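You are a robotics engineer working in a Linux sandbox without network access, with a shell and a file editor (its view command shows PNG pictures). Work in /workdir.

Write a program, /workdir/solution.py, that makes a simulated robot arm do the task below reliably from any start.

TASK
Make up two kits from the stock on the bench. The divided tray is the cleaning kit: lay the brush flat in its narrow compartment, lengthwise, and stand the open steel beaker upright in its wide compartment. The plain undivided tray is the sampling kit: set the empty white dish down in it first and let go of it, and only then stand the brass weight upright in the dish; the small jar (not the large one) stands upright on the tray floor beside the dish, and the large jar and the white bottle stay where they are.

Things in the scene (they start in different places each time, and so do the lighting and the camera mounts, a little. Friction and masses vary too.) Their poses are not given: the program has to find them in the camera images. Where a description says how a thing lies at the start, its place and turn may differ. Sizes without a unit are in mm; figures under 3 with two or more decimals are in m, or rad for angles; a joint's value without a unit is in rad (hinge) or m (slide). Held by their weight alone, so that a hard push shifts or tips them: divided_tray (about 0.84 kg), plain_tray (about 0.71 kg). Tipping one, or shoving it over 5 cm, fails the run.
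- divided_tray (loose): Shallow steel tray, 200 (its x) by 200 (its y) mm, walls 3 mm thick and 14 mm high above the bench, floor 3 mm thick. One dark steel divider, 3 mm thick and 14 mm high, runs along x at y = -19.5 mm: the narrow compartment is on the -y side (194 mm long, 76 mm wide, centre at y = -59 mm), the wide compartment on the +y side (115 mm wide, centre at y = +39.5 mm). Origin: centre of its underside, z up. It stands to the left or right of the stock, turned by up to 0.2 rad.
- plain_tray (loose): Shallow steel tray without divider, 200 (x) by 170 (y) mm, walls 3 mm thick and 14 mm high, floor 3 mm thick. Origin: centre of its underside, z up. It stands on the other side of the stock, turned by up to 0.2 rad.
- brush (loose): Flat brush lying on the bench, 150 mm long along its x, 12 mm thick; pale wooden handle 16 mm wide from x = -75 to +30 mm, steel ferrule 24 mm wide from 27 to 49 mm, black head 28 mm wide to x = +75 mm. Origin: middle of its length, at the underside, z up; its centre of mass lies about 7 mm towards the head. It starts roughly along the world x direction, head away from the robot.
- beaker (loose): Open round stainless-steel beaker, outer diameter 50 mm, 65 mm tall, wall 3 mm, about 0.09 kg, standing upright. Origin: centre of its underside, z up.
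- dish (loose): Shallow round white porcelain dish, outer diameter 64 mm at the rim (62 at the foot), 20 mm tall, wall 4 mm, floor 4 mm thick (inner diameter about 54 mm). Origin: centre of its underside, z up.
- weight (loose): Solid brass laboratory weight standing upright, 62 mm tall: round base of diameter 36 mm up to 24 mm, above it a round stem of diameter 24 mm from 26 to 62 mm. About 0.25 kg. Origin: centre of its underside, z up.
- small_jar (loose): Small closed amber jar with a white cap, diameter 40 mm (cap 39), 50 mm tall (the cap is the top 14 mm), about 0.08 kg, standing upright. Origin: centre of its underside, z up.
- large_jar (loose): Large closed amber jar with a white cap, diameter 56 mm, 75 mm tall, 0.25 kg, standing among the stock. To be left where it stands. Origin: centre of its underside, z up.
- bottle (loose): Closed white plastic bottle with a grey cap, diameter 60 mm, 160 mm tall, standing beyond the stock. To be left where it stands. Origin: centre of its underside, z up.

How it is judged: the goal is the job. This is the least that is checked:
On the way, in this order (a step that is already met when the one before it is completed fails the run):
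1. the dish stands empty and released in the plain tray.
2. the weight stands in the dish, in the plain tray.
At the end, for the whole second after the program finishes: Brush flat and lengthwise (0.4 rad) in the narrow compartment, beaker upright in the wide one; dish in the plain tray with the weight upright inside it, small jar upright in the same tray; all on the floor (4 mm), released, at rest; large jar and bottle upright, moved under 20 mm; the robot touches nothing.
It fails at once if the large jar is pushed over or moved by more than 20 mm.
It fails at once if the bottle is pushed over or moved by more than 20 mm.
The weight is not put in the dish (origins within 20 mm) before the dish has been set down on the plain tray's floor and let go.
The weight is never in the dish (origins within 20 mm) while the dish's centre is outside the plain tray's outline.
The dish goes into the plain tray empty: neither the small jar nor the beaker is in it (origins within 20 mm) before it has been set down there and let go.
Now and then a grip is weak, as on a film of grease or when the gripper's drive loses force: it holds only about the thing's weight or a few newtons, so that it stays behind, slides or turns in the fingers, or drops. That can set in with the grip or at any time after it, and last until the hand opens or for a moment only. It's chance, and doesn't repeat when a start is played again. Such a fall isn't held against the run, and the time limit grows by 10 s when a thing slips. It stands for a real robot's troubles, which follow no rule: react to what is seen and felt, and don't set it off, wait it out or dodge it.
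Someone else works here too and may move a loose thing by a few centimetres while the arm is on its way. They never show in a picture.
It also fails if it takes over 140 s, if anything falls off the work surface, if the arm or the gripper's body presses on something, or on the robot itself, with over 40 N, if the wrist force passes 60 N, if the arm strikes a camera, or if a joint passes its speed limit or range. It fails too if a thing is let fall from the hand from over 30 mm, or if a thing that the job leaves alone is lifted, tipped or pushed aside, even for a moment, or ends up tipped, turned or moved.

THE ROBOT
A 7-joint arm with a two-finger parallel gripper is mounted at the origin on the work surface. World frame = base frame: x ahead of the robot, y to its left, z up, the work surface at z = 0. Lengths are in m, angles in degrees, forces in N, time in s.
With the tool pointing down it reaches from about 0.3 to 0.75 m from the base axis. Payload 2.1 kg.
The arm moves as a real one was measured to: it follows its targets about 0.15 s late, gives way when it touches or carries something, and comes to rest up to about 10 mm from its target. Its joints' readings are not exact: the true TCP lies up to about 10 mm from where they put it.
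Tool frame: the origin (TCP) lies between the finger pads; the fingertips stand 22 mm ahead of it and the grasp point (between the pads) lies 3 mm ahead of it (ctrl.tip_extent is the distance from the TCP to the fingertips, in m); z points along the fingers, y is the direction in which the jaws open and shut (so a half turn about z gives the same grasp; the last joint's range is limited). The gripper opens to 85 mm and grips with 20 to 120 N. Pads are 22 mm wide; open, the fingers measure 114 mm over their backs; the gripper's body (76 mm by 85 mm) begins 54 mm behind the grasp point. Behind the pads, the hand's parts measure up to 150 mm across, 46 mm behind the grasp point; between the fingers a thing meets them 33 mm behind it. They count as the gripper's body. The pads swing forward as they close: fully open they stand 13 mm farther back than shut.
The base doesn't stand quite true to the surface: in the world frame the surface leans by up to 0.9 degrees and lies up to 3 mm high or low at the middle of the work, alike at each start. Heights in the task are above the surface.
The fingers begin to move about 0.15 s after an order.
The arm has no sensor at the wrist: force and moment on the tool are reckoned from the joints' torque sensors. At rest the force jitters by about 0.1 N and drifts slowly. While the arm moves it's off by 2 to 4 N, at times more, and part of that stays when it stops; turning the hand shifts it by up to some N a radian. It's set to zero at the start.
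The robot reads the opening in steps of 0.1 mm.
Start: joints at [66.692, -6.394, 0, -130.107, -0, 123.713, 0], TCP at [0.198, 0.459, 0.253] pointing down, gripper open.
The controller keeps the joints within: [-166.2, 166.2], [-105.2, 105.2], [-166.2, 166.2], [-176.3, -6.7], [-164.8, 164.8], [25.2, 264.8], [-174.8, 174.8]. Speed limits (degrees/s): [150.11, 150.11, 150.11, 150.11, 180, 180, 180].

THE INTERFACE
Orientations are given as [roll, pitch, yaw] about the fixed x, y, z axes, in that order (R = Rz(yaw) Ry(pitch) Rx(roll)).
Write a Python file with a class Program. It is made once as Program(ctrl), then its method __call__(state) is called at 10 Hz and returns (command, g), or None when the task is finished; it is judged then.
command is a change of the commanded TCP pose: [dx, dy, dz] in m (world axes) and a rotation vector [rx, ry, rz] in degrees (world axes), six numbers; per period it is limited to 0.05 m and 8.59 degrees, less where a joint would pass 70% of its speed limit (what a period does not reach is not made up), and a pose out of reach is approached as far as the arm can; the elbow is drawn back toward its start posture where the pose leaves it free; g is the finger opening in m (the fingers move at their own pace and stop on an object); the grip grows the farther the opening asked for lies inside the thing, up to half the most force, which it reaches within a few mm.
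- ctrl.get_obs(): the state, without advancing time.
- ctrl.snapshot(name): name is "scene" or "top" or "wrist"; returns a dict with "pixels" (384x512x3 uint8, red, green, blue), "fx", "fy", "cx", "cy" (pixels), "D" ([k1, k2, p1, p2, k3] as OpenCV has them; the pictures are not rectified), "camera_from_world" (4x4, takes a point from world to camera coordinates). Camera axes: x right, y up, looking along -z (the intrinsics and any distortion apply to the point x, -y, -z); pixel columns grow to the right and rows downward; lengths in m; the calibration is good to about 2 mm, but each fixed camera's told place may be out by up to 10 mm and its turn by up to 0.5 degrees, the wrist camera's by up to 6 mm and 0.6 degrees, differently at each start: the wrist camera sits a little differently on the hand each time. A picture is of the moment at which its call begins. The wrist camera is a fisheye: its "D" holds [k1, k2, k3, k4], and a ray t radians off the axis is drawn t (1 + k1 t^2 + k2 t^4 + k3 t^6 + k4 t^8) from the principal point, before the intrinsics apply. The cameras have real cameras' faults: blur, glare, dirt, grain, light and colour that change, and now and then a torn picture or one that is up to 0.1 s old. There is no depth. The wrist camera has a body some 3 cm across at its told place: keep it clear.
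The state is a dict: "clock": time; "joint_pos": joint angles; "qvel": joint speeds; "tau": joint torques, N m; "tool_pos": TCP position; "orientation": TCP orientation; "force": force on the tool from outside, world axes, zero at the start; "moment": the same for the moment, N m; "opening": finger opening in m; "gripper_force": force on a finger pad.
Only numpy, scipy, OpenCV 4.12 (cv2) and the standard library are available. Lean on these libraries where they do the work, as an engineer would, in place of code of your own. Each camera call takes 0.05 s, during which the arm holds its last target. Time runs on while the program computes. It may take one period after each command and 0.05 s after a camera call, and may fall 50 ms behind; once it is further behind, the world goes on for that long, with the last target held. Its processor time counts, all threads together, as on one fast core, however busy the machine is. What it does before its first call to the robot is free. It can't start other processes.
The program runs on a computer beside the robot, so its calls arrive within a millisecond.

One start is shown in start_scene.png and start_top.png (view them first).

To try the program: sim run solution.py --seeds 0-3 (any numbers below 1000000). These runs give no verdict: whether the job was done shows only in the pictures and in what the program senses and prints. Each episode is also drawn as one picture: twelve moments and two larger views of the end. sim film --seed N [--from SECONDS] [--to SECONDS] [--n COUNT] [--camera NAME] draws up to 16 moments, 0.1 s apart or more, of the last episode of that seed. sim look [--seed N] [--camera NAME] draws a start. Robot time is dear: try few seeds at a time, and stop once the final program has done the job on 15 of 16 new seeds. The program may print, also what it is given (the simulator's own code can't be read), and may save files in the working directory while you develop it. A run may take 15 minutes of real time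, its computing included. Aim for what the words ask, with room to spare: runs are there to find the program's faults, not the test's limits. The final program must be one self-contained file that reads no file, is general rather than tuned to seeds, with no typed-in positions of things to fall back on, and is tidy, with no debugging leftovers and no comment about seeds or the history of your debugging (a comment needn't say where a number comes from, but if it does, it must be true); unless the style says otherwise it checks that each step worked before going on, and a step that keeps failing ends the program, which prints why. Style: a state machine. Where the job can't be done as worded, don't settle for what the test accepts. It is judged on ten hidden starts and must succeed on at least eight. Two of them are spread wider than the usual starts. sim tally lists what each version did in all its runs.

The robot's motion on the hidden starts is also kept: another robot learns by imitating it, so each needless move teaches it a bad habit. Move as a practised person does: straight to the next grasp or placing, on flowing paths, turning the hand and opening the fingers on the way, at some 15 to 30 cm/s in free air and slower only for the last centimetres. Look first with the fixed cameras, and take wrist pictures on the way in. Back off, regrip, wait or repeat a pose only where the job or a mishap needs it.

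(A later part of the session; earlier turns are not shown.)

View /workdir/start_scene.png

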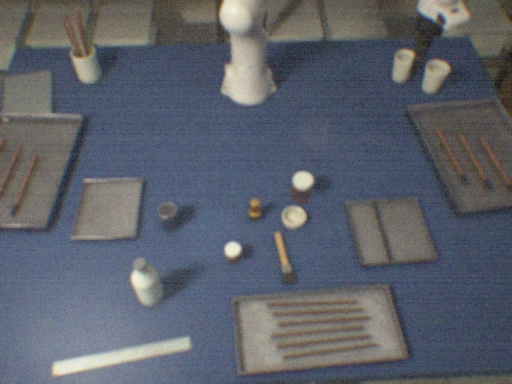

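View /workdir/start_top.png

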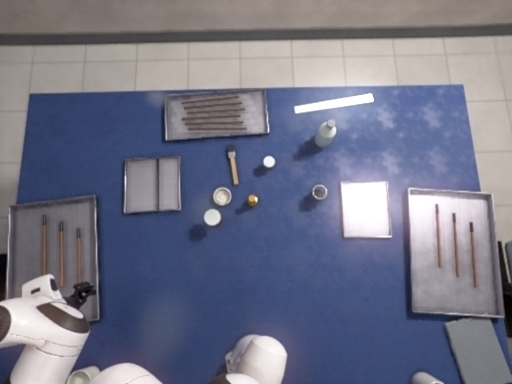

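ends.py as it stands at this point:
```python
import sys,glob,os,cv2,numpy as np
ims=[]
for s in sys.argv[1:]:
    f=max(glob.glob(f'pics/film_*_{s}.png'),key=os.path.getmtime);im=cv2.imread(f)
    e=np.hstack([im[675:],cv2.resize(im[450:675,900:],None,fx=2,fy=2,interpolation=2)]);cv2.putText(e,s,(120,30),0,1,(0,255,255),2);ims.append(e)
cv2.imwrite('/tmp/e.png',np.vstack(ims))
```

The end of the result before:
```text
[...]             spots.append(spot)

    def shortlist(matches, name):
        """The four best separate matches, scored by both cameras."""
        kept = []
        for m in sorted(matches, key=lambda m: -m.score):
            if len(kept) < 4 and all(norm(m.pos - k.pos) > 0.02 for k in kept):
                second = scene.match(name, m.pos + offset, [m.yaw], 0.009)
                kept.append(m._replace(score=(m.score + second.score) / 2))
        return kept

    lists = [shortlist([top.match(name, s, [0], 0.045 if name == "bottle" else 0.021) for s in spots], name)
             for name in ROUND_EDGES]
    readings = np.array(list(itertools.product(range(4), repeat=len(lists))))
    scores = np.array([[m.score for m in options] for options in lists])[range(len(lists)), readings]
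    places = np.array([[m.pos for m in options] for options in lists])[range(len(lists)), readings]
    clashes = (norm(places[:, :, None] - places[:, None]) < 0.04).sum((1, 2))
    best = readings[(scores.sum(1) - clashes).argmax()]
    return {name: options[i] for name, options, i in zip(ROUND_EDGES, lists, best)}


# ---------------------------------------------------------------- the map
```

```bash
cd /workdir && awk 'length>120' solution.py; sim run solution.py --seeds 200-203 | grep -v drawn; python3 ends.py 200 201 202 203
```

View /tmp/e.png

```text
seed 200: ran (37.84 s, 0.44 s of it while the program computed)
  peaks (forces smoothed over 0.04 s; joint_speed as a share of its limit): {'wrist_N': 11.51, 'joint_speed': 0.28}
  printed:
    Both kits are made up.
seed 201: ran (37.22 s, 0.42 s of it while the program computed)
  peaks (forces smoothed over 0.04 s; joint_speed as a share of its limit): {'wrist_N': 13.74, 'joint_speed': 0.33}
  printed:
    Both kits are made up.
seed 202: ran (39.58 s, 0.48 s of it while the program computed)
  peaks (forces smoothed over 0.04 s; joint_speed as a share of its limit): {'wrist_N': 10.67, 'joint_speed': 0.31}
  printed:
    Both kits are made up.
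seed 203: ran (38.74 s, 0.39 s of it while the program computed)
  peaks (forces smoothed over 0.04 s; joint_speed as a share of its limit): {'wrist_N': 12.27, 'joint_speed': 0.41}; upsets: ['dish was moved 23 mm at 10.7 s']
  printed:
    Both kits are made up.
4 run
```

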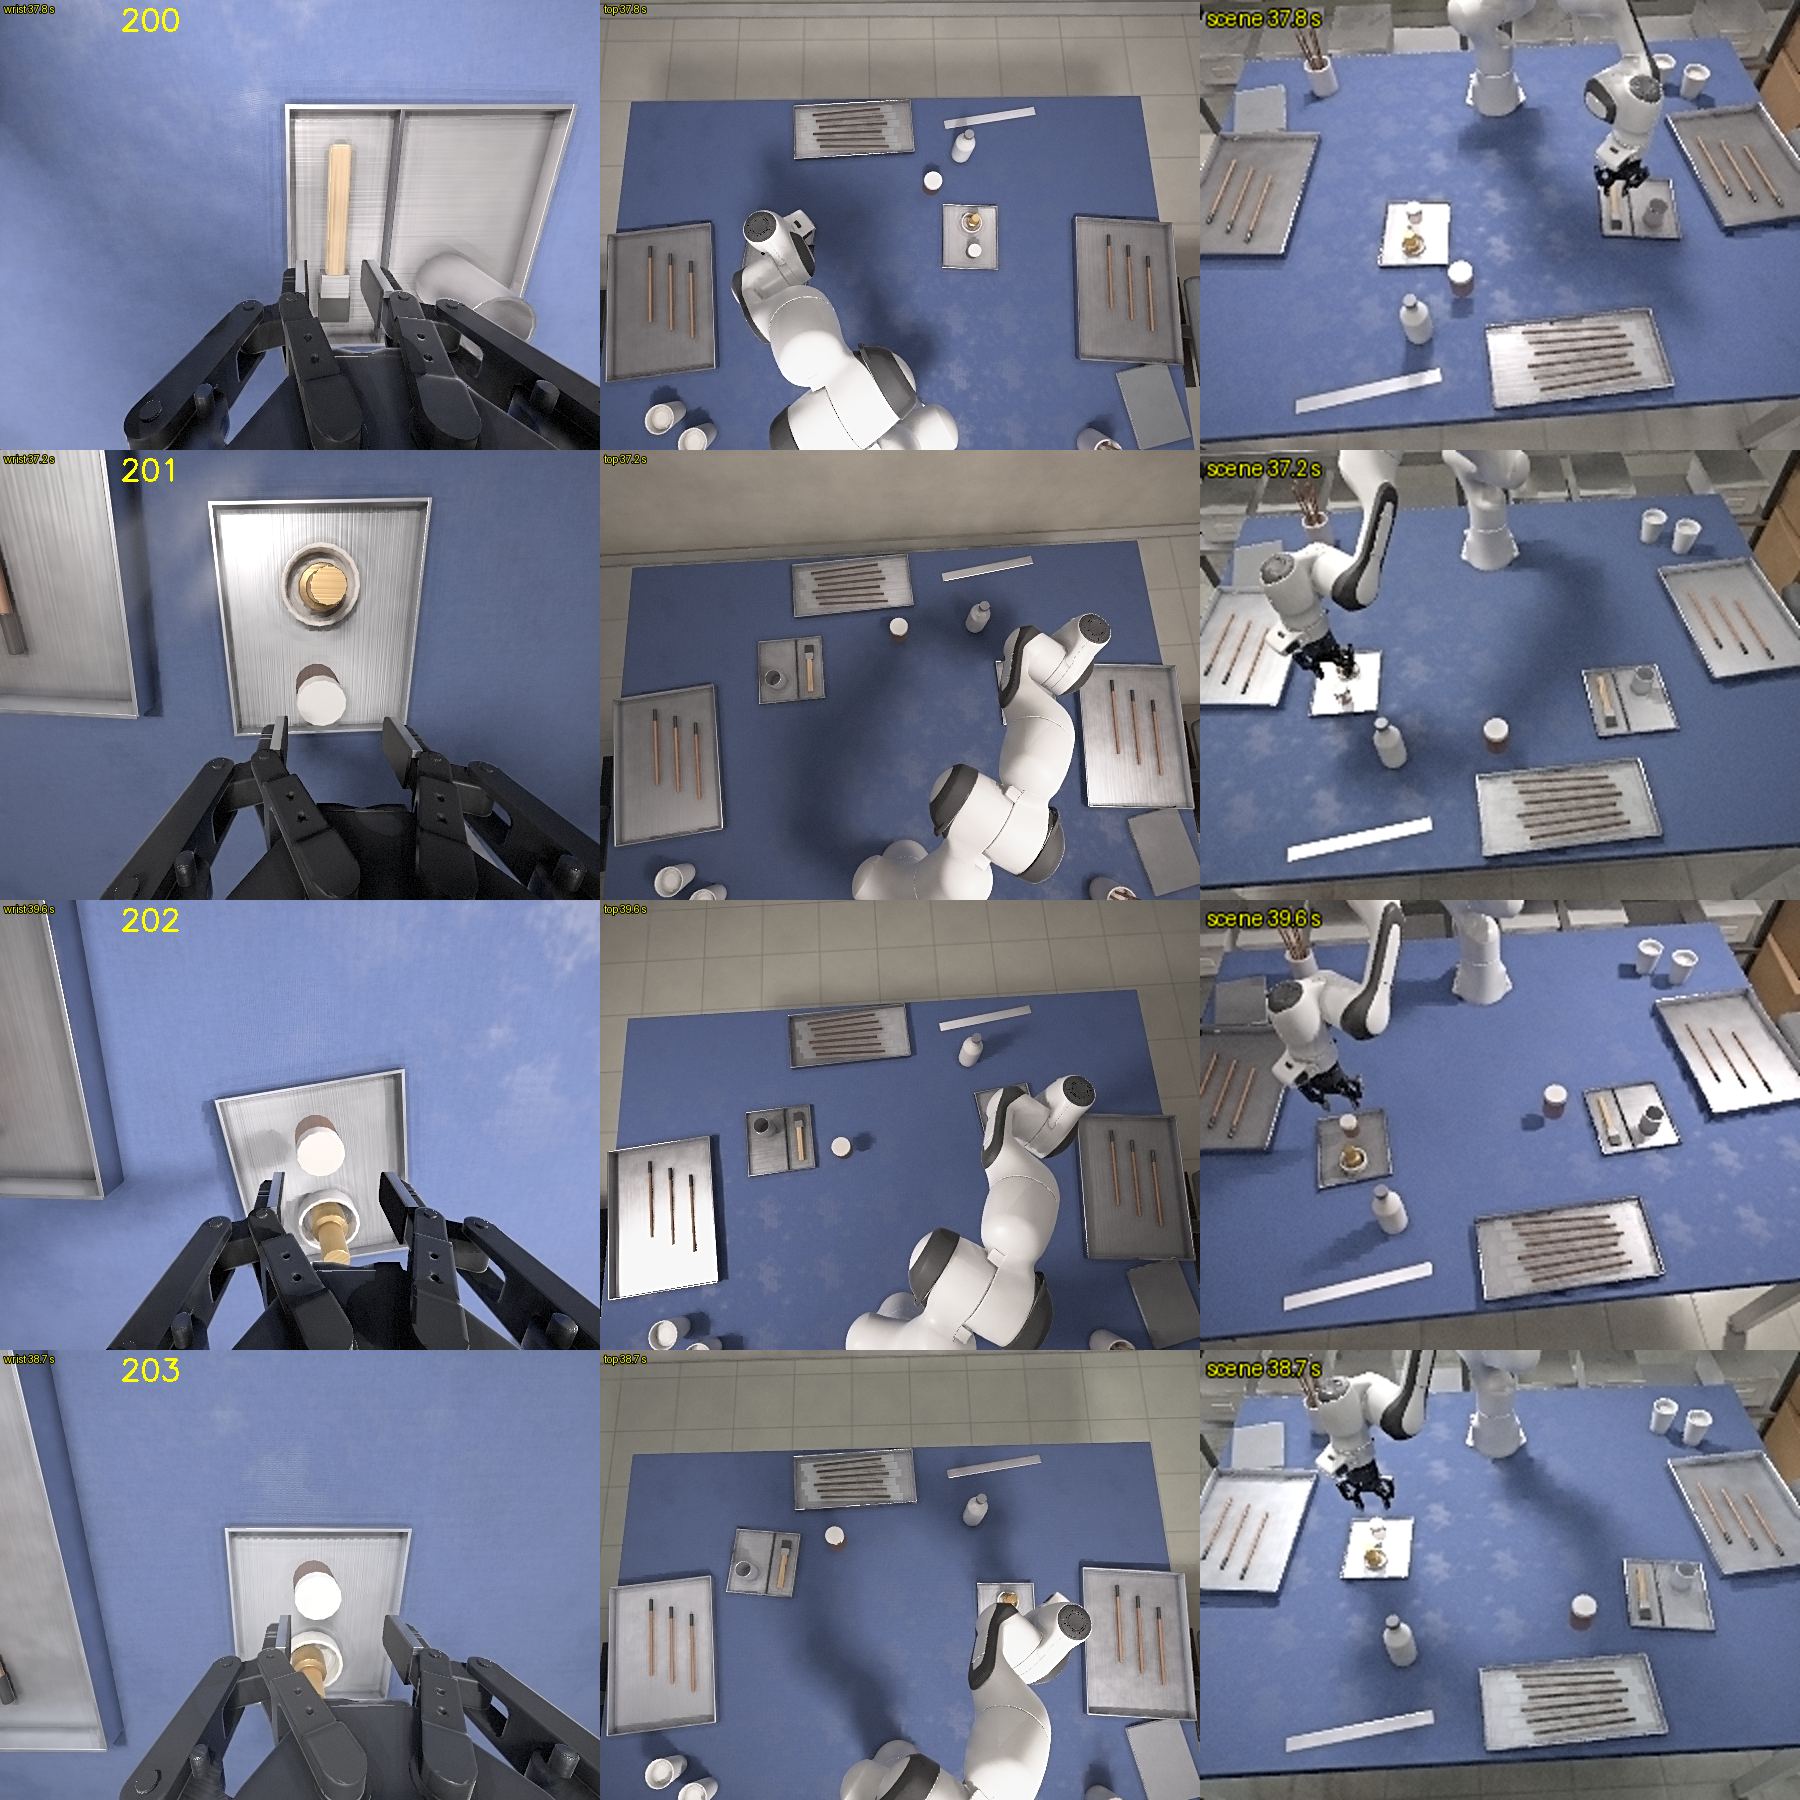

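```bash
cd /workdir && sim run solution.py --seeds 204-207 | grep -v drawn; python3 ends.py 204 205 206 207
```

View /tmp/e.png

```text
seed 204: ran (40.71 s, 0.51 s of it while the program computed)
  peaks (forces smoothed over 0.04 s; joint_speed as a share of its limit): {'wrist_N': 12.53, 'joint_speed': 0.3}
  printed:
    The grip on the beaker is weak.
    Both kits are made up.
seed 205: ran (39.11 s, 0.46 s of it while the program computed)
  peaks (forces smoothed over 0.04 s; joint_speed as a share of its limit): {'wrist_N': 12.37, 'joint_speed': 0.32}; upsets: ['dish was moved 21 mm at 2.4 s']
  printed:
    Both kits are made up.
seed 206: ran (38.04 s, 0.49 s of it while the program computed)
  peaks (forces smoothed over 0.04 s; joint_speed as a share of its limit): {'wrist_N': 11.46, 'joint_speed': 0.31}; upsets: ['dish was moved 22 mm at 3.4 s']
  printed:
    Both kits are made up.
seed 207: ran (34.6 s, 0.4 s of it while the program computed)
  peaks (forces smoothed over 0.04 s; joint_speed as a share of its limit): {'wrist_N': 15.14, 'joint_speed': 0.34}; upsets: ['dish was moved 16 mm at 2.9 s']
  printed:
    Both kits are made up.
4 run
```

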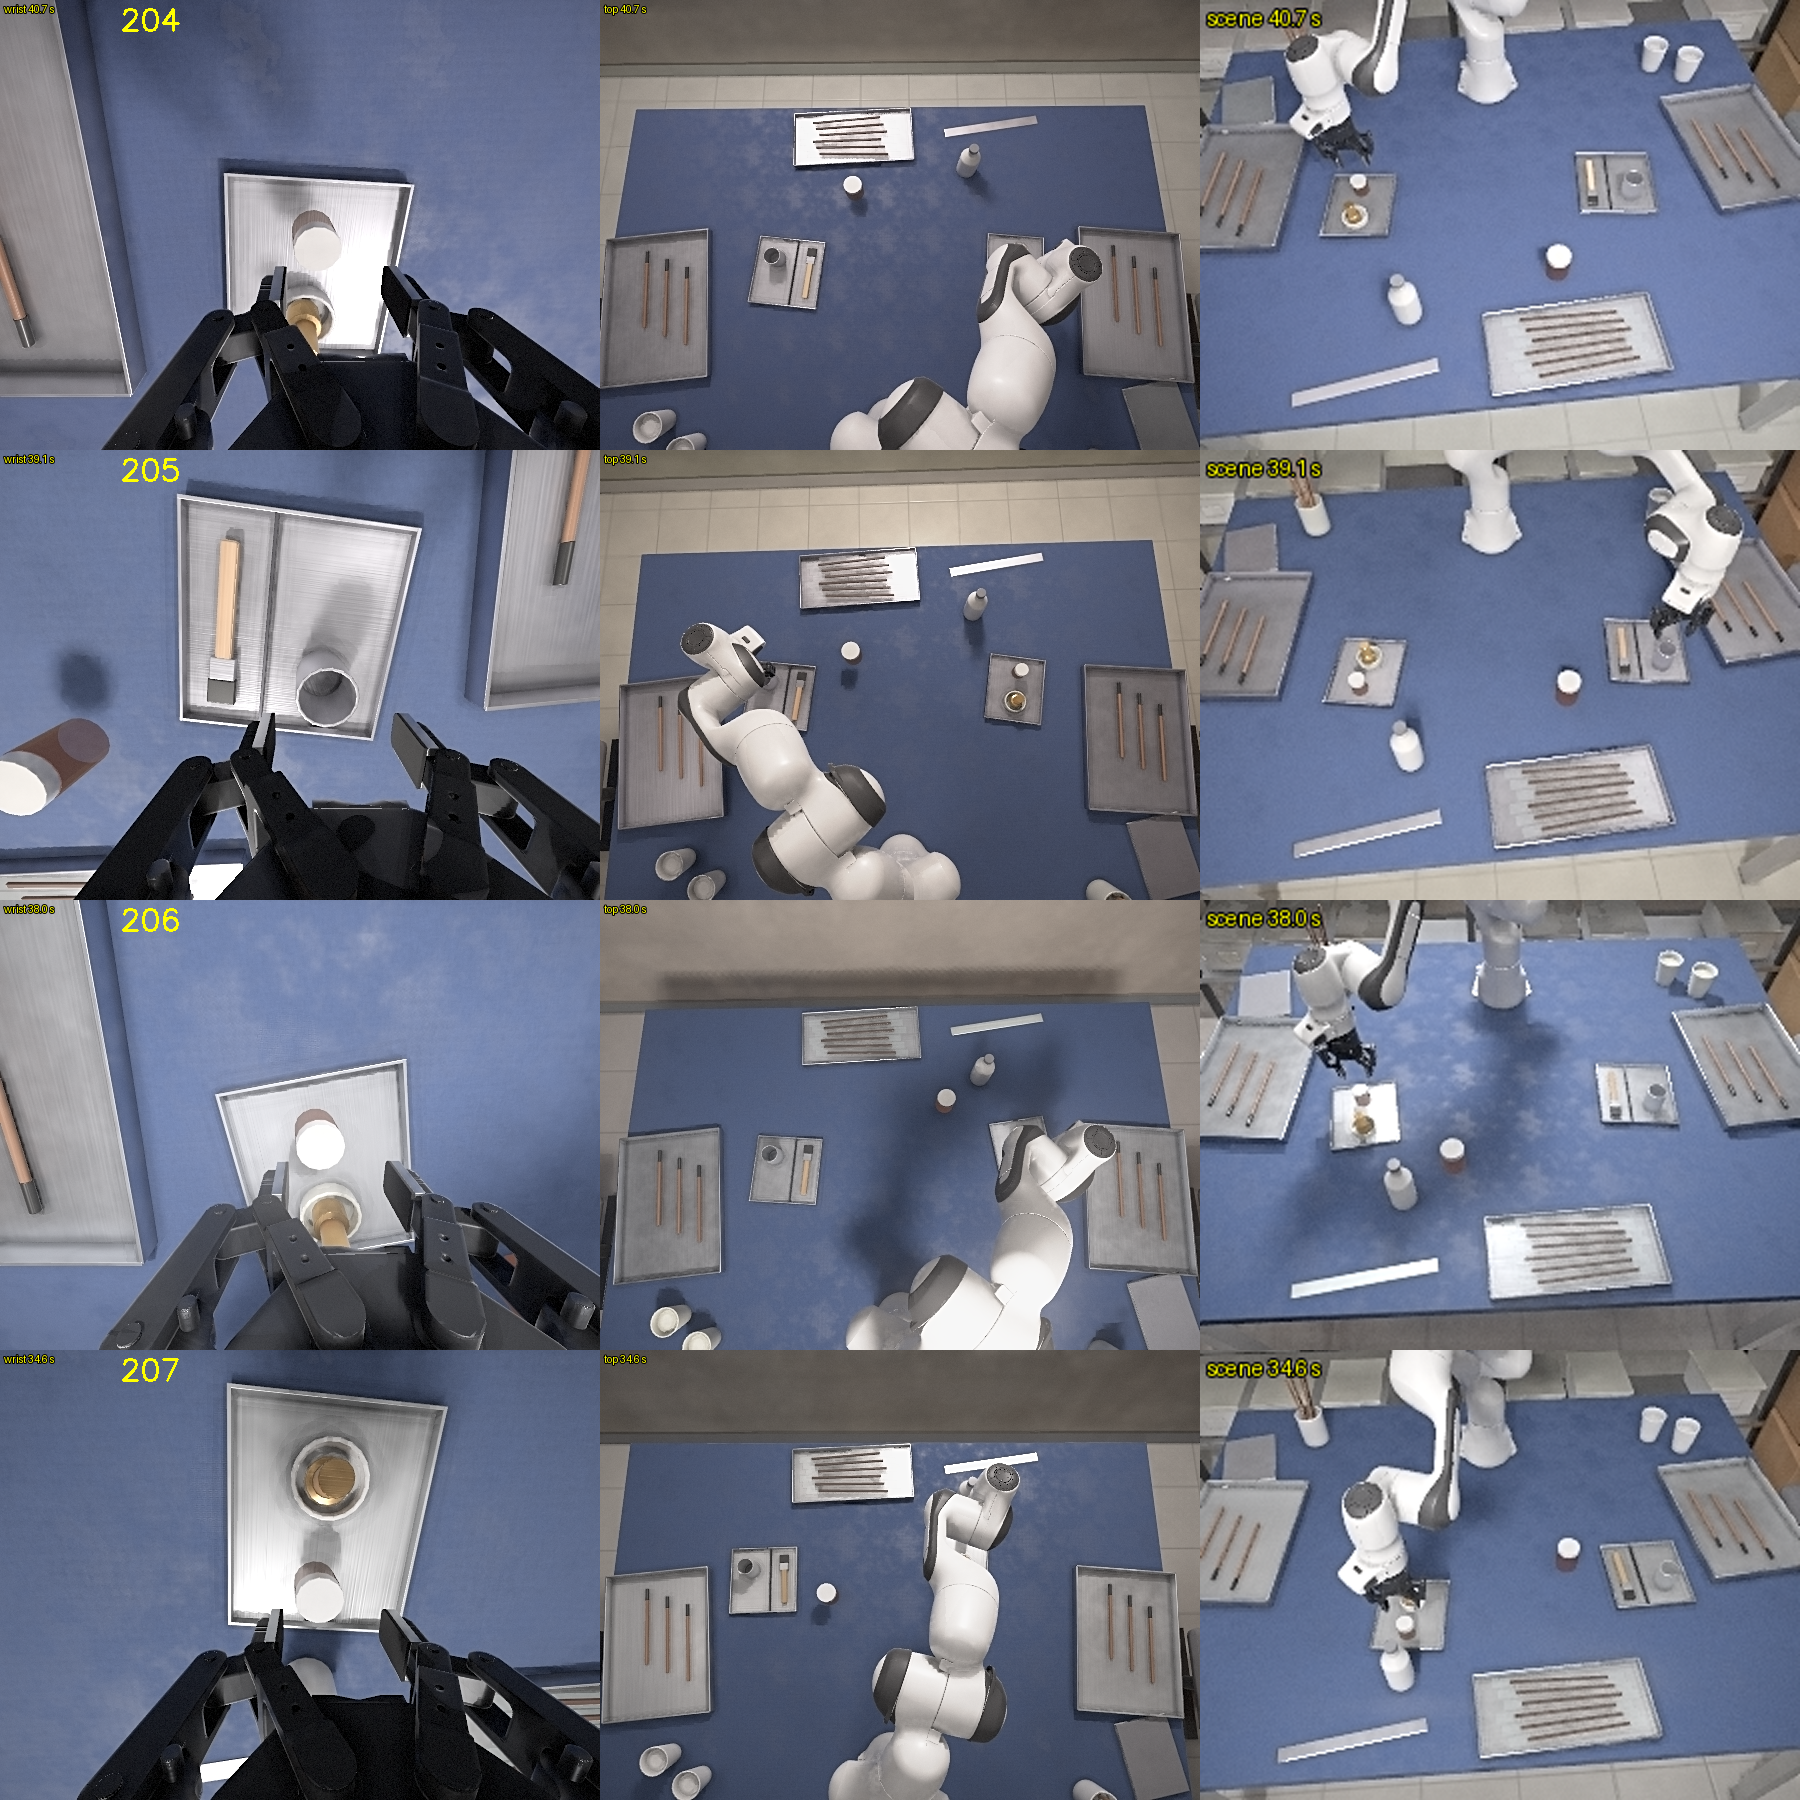

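```bash
cd /workdir && sim run solution.py --seeds 208-211 | grep -v drawn; python3 ends.py 208 209 210 211
```

View /tmp/e.png

```text
seed 208: ran (34.26 s, 0.26 s of it while the program computed)
  peaks (forces smoothed over 0.04 s; joint_speed as a share of its limit): {'wrist_N': 15.3, 'joint_speed': 0.36}
  printed:
    Both kits are made up.
seed 209: ran (41.63 s, 0.42 s of it while the program computed)
  peaks (forces smoothed over 0.04 s; joint_speed as a share of its limit): {'wrist_N': 14.96, 'joint_speed': 0.3}
  printed:
    The grip on the dish is weak.
    The grip on the brush is weak.
    Both kits are made up.
seed 210: ran (40.42 s, 0.47 s of it while the program computed)
  peaks (forces smoothed over 0.04 s; joint_speed as a share of its limit): {'wrist_N': 13.71, 'joint_speed': 0.44}; upsets: ['dish was moved 23 mm at 3.1 s']
  printed:
    Both kits are made up.
seed 211: ran (40.06 s, 0.56 s of it while the program computed)
  peaks (forces smoothed over 0.04 s; joint_speed as a share of its limit): {'wrist_N': 12.85, 'joint_speed': 0.33}; upsets: ['dish was moved 22 mm at 2.7 s']
  printed:
    Both kits are made up.
4 run
```

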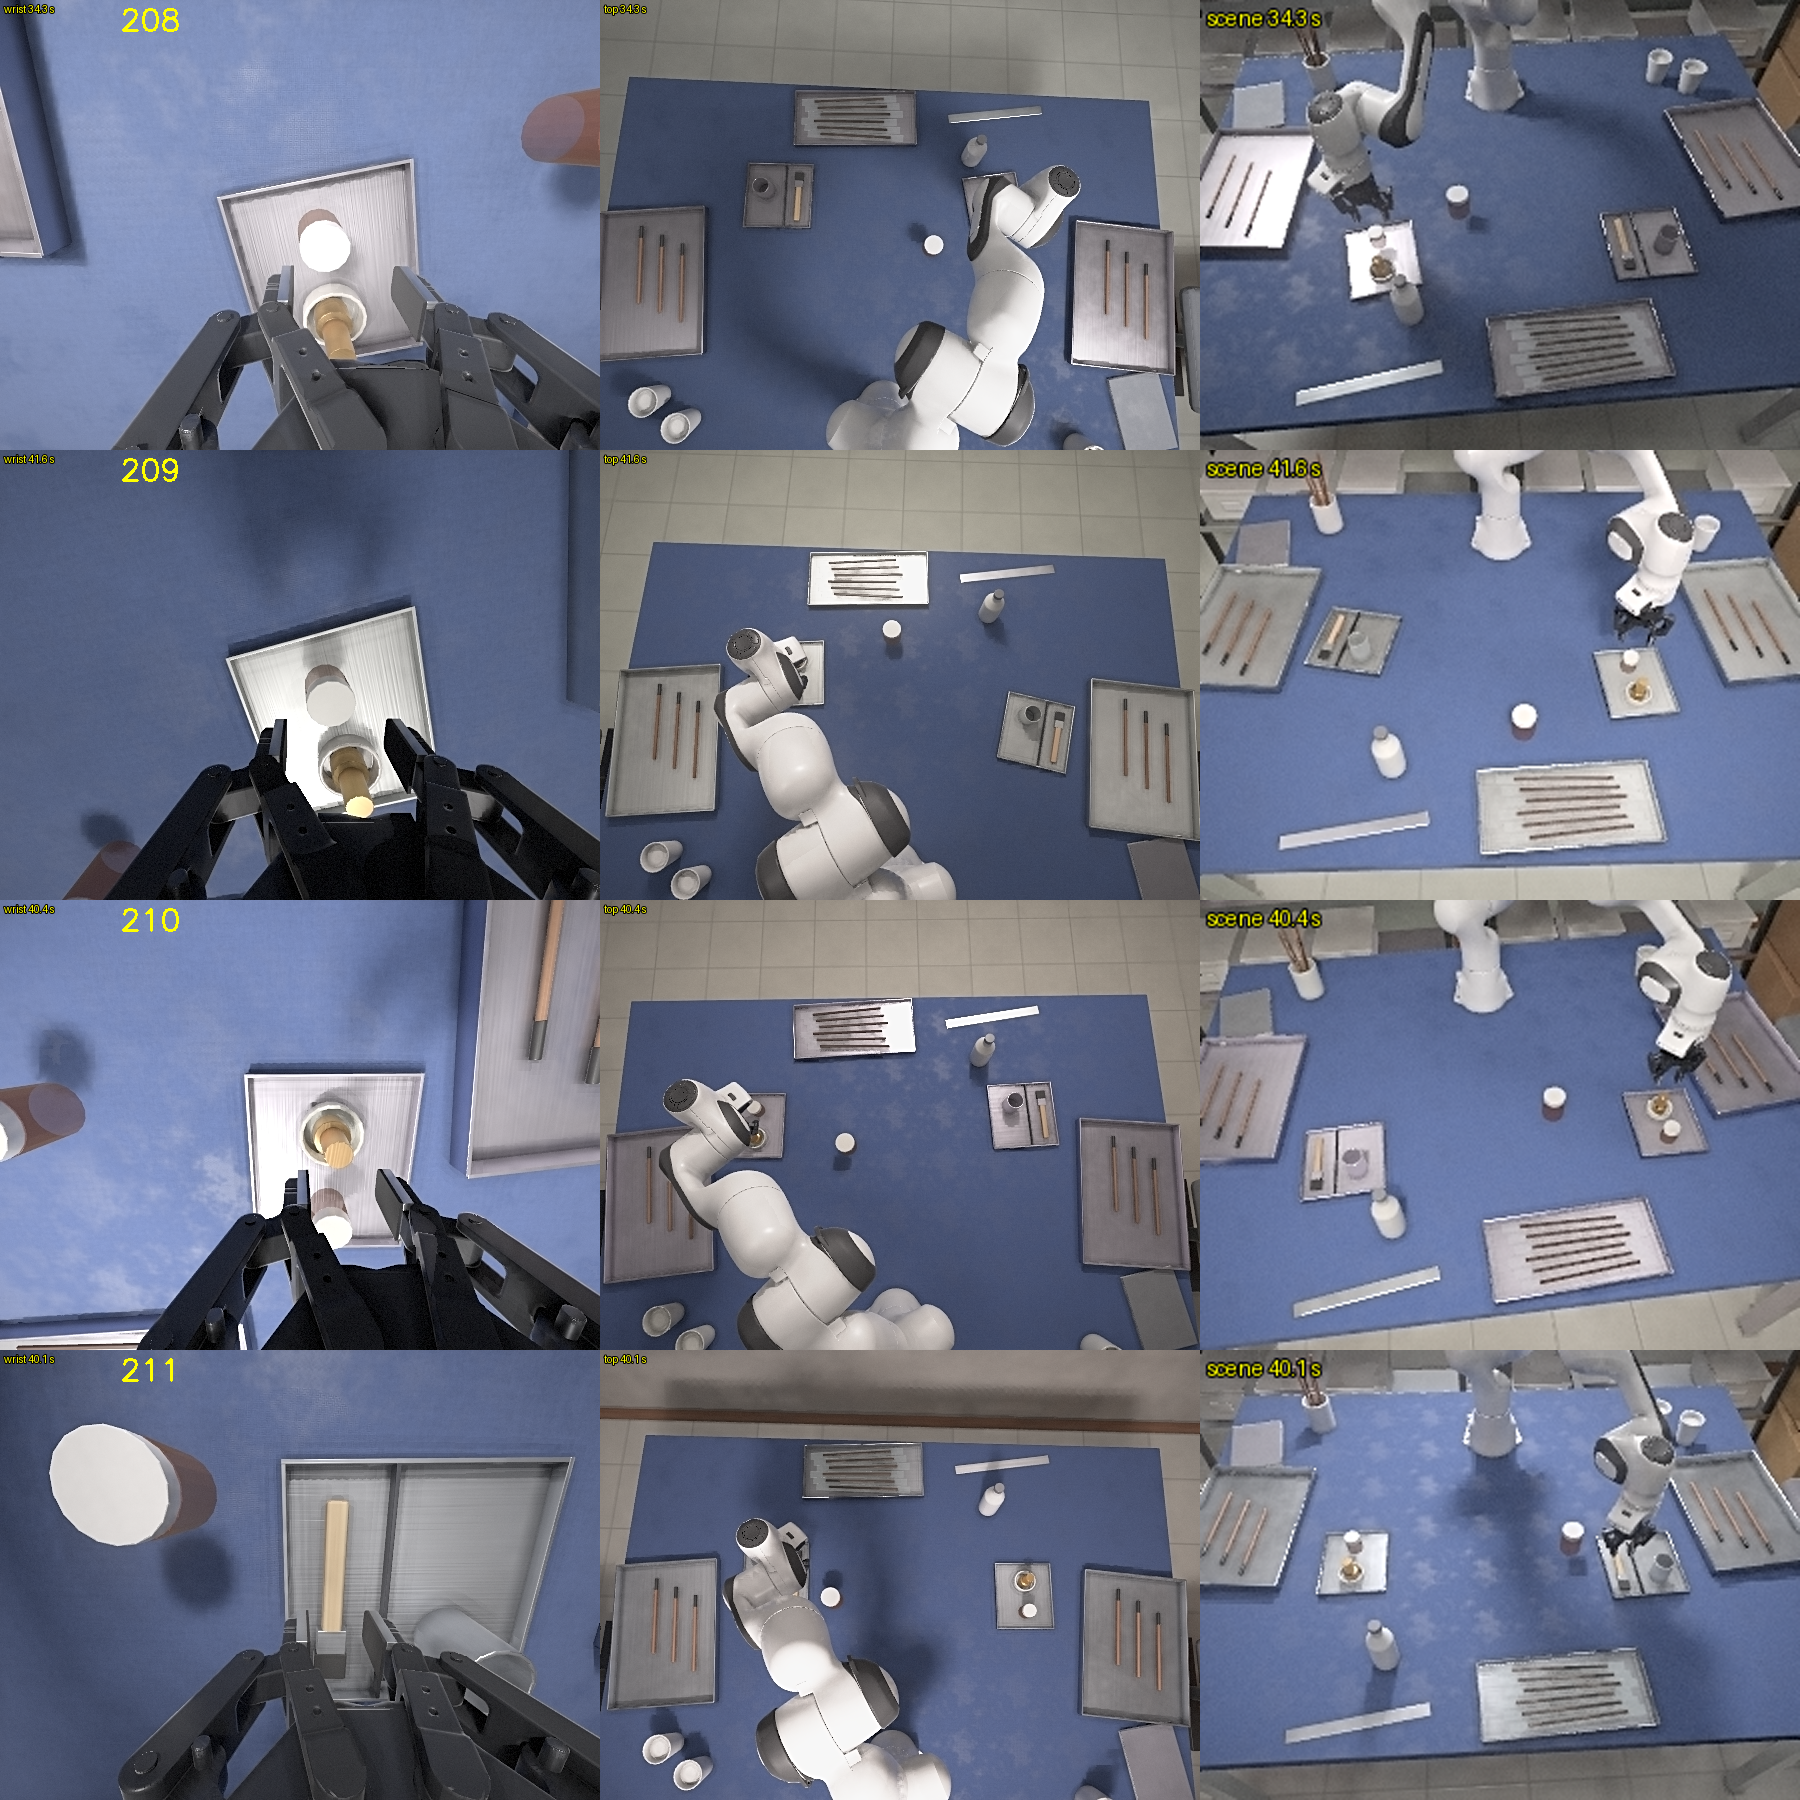

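```bash
cd /workdir && sim run solution.py --seeds 212-215 | grep -v drawn; python3 ends.py 212 213 214 215
```

View /tmp/e.png

```text
seed 212: ran (38.43 s, 0.57 s of it while the program computed)
  peaks (forces smoothed over 0.04 s; joint_speed as a share of its limit): {'wrist_N': 11.53, 'joint_speed': 0.28}
  printed:
    The grip on the weight is weak.
    Both kits are made up.
seed 213: ran (40.27 s, 0.32 s of it while the program computed)
  peaks (forces smoothed over 0.04 s; joint_speed as a share of its limit): {'wrist_N': 9.99, 'joint_speed': 0.33}
  printed:
    Both kits are made up.
seed 214: ran (37.3 s, 0.4 s of it while the program computed)
  peaks (forces smoothed over 0.04 s; joint_speed as a share of its limit): {'wrist_N': 15.31, 'joint_speed': 0.3}; upsets: ['dish was moved 24 mm at 2.0 s']
  printed:
    Both kits are made up.
seed 215: ran (38.04 s, 0.39 s of it while the program computed)
  peaks (forces smoothed over 0.04 s; joint_speed as a share of its limit): {'wrist_N': 22.15, 'joint_speed': 0.27}; upsets: ['dish was moved 25 mm at 2.9 s']
  printed:
    Both kits are made up.
4 run
```

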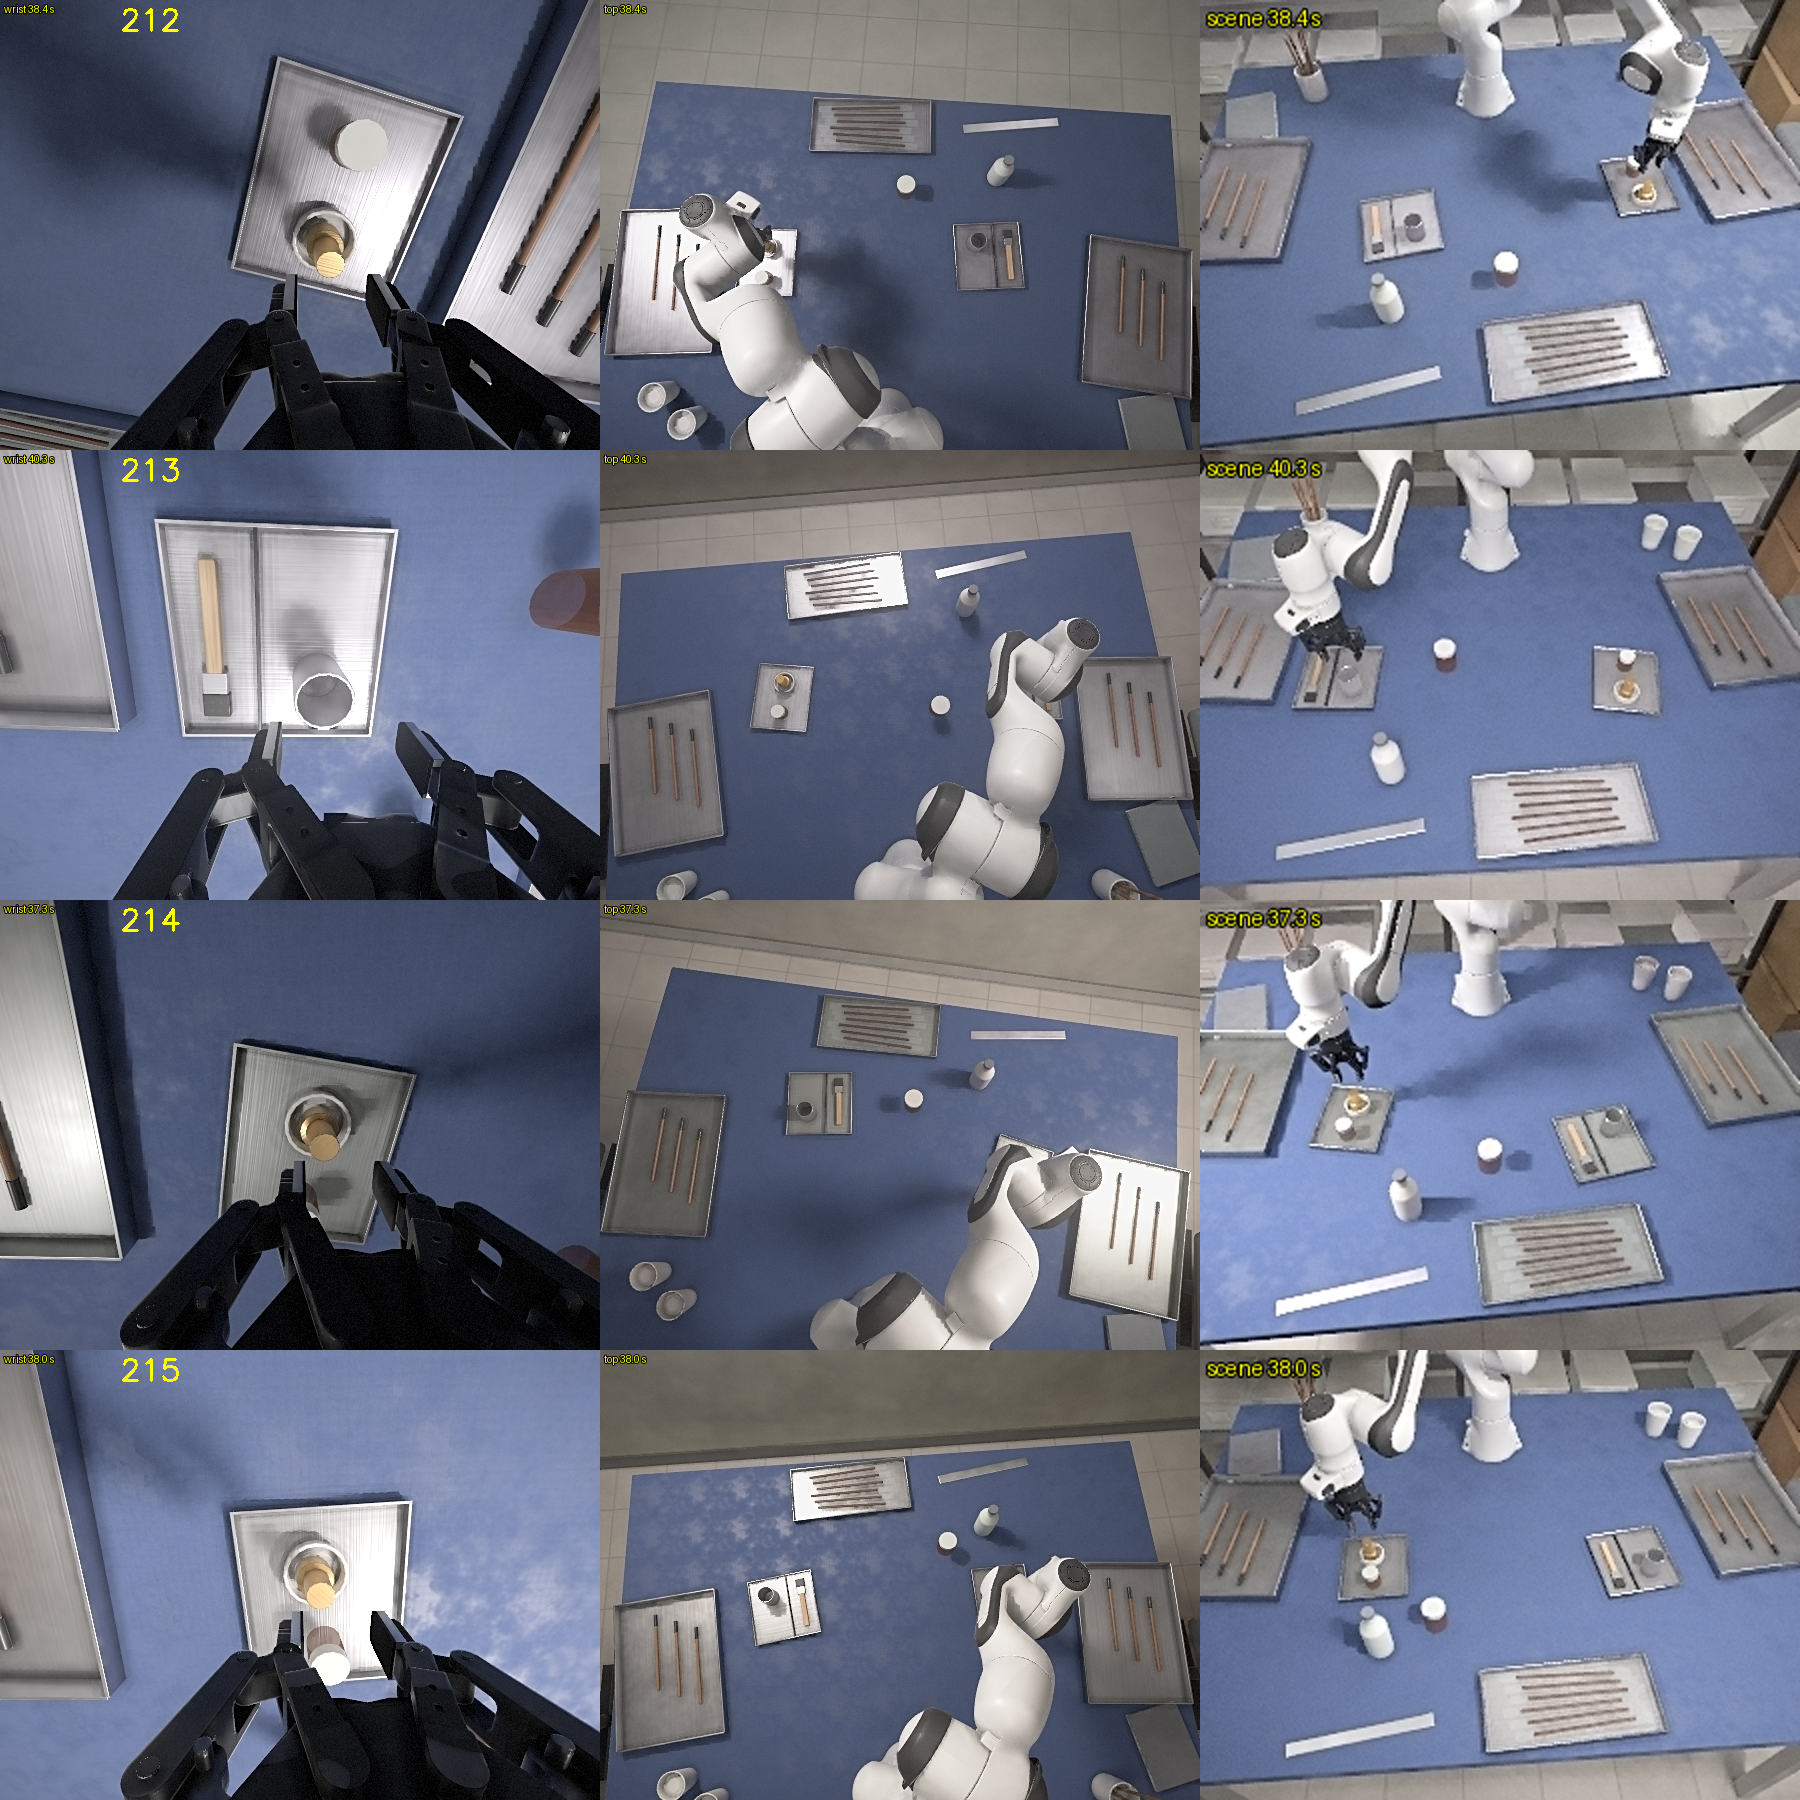

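```bash
cd /workdir && python3 - <<'E'
import glob,os,cv2,numpy as np
ims=[]
for s in range(200,216):
    im=cv2.imread(max(glob.glob(f'pics/film_*_{s}.png'),key=os.path.getmtime))
    a,b=[cv2.cvtColor(x,6).astype(float) for x in(im[:225,:300],im[450:675,900:])]
    b*=np.median(a)/np.median(b)
    o=np.dstack([b,b,a]).clip(0,255).astype('u1')[65:185,40:270]
    o=cv2.resize(o,None,fx=2.2,fy=2.2,interpolation=2);cv2.putText(o,str(s),(5,20),0,.7,(0,255,255),2);ims.append(o)
cv2.imwrite('/tmp/e.png',np.vstack([np.hstack(ims[i:i+4]) for i in range(0,16,4)]))
E
sim tally | tail -12; grep -nE "open\(|import |seed|debug" solution.py; wc -l solution.py
```

View /tmp/e.png

```text
version 7, dev.py: 4 runs, on seeds 0,3-4,22; peak wrist force 15 N, highest fall 22 mm, largest shift of a thing to be left alone 0 mm
version 8, dev.py: 6 runs, on seeds 0,5-6,9,11,20; peak wrist force 16 N, highest fall 8 mm, largest shift of a thing to be left alone 0 mm
version 9, dev.py: 4 runs, on seeds 26-29; peak wrist force 14 N, highest fall 8 mm, largest shift of a thing to be left alone 0 mm
version 10, dev.py: 1 runs, on seeds 27; peak wrist force 15 N, highest fall 79 mm, largest shift of a thing to be left alone 0 mm
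version 11, dev.py: 1 runs, on seeds 27; peak wrist force 11 N, highest fall 36 mm, largest shift of a thing to be left alone 0 mm
version 12, dev.py: 1 runs, on seeds 29; peak wrist force 12 N, highest fall 46 mm, largest shift of a thing to be left alone 0 mm
version 13, dev.py: 1 runs, on seeds 27; peak wrist force 8 N, highest fall 26 mm, largest shift of a thing to be left alone 0 mm
version 14, dev.py: 1 runs, on seeds 27; peak wrist force 11 N, highest fall 36 mm, largest shift of a thing to be left alone 0 mm
version 15, dev.py: 1 runs, on seeds 26; peak wrist force 12 N, highest fall 80 mm, largest shift of a thing to be left alone 0 mm
version 16, solution.py: 12 runs, on seeds 100-111; peak wrist force 14 N, highest fall 5 mm, largest shift of a thing to be left alone 0 mm
version 17, dev.py: 1 runs, on seeds 110; peak wrist force 10 N, highest fall 0 mm, largest shift of a thing to be left alone 0 mm
version 18, solution.py as it stands: 16 runs, on seeds 200-215; peak wrist force 22 N, highest fall 5 mm, largest shift of a thing to be left alone 0 mm
15:import itertools
16:import math
17:from collections import Counter, deque, namedtuple
19:import cv2
20:import numpy as np
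21:from scipy.spatial.transform import Rotation
1412 solution.py
```

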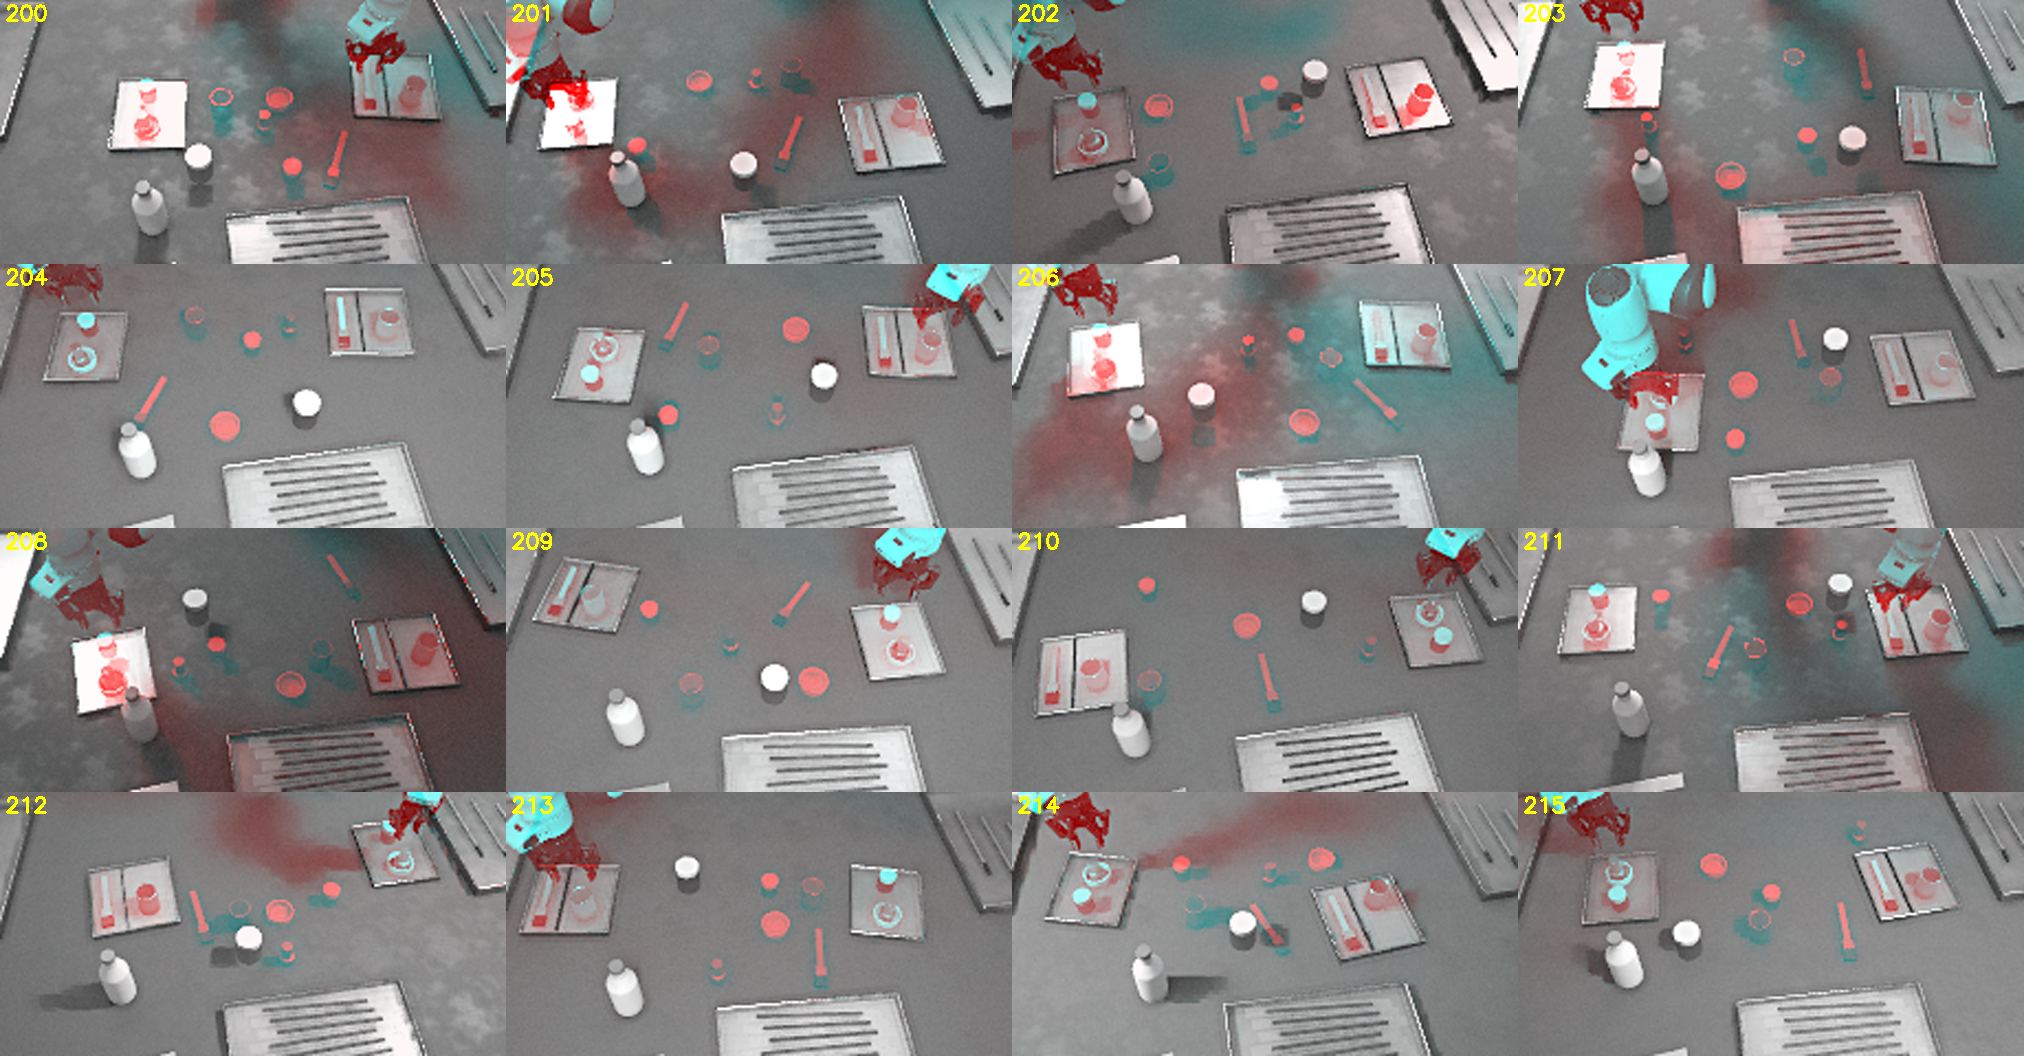

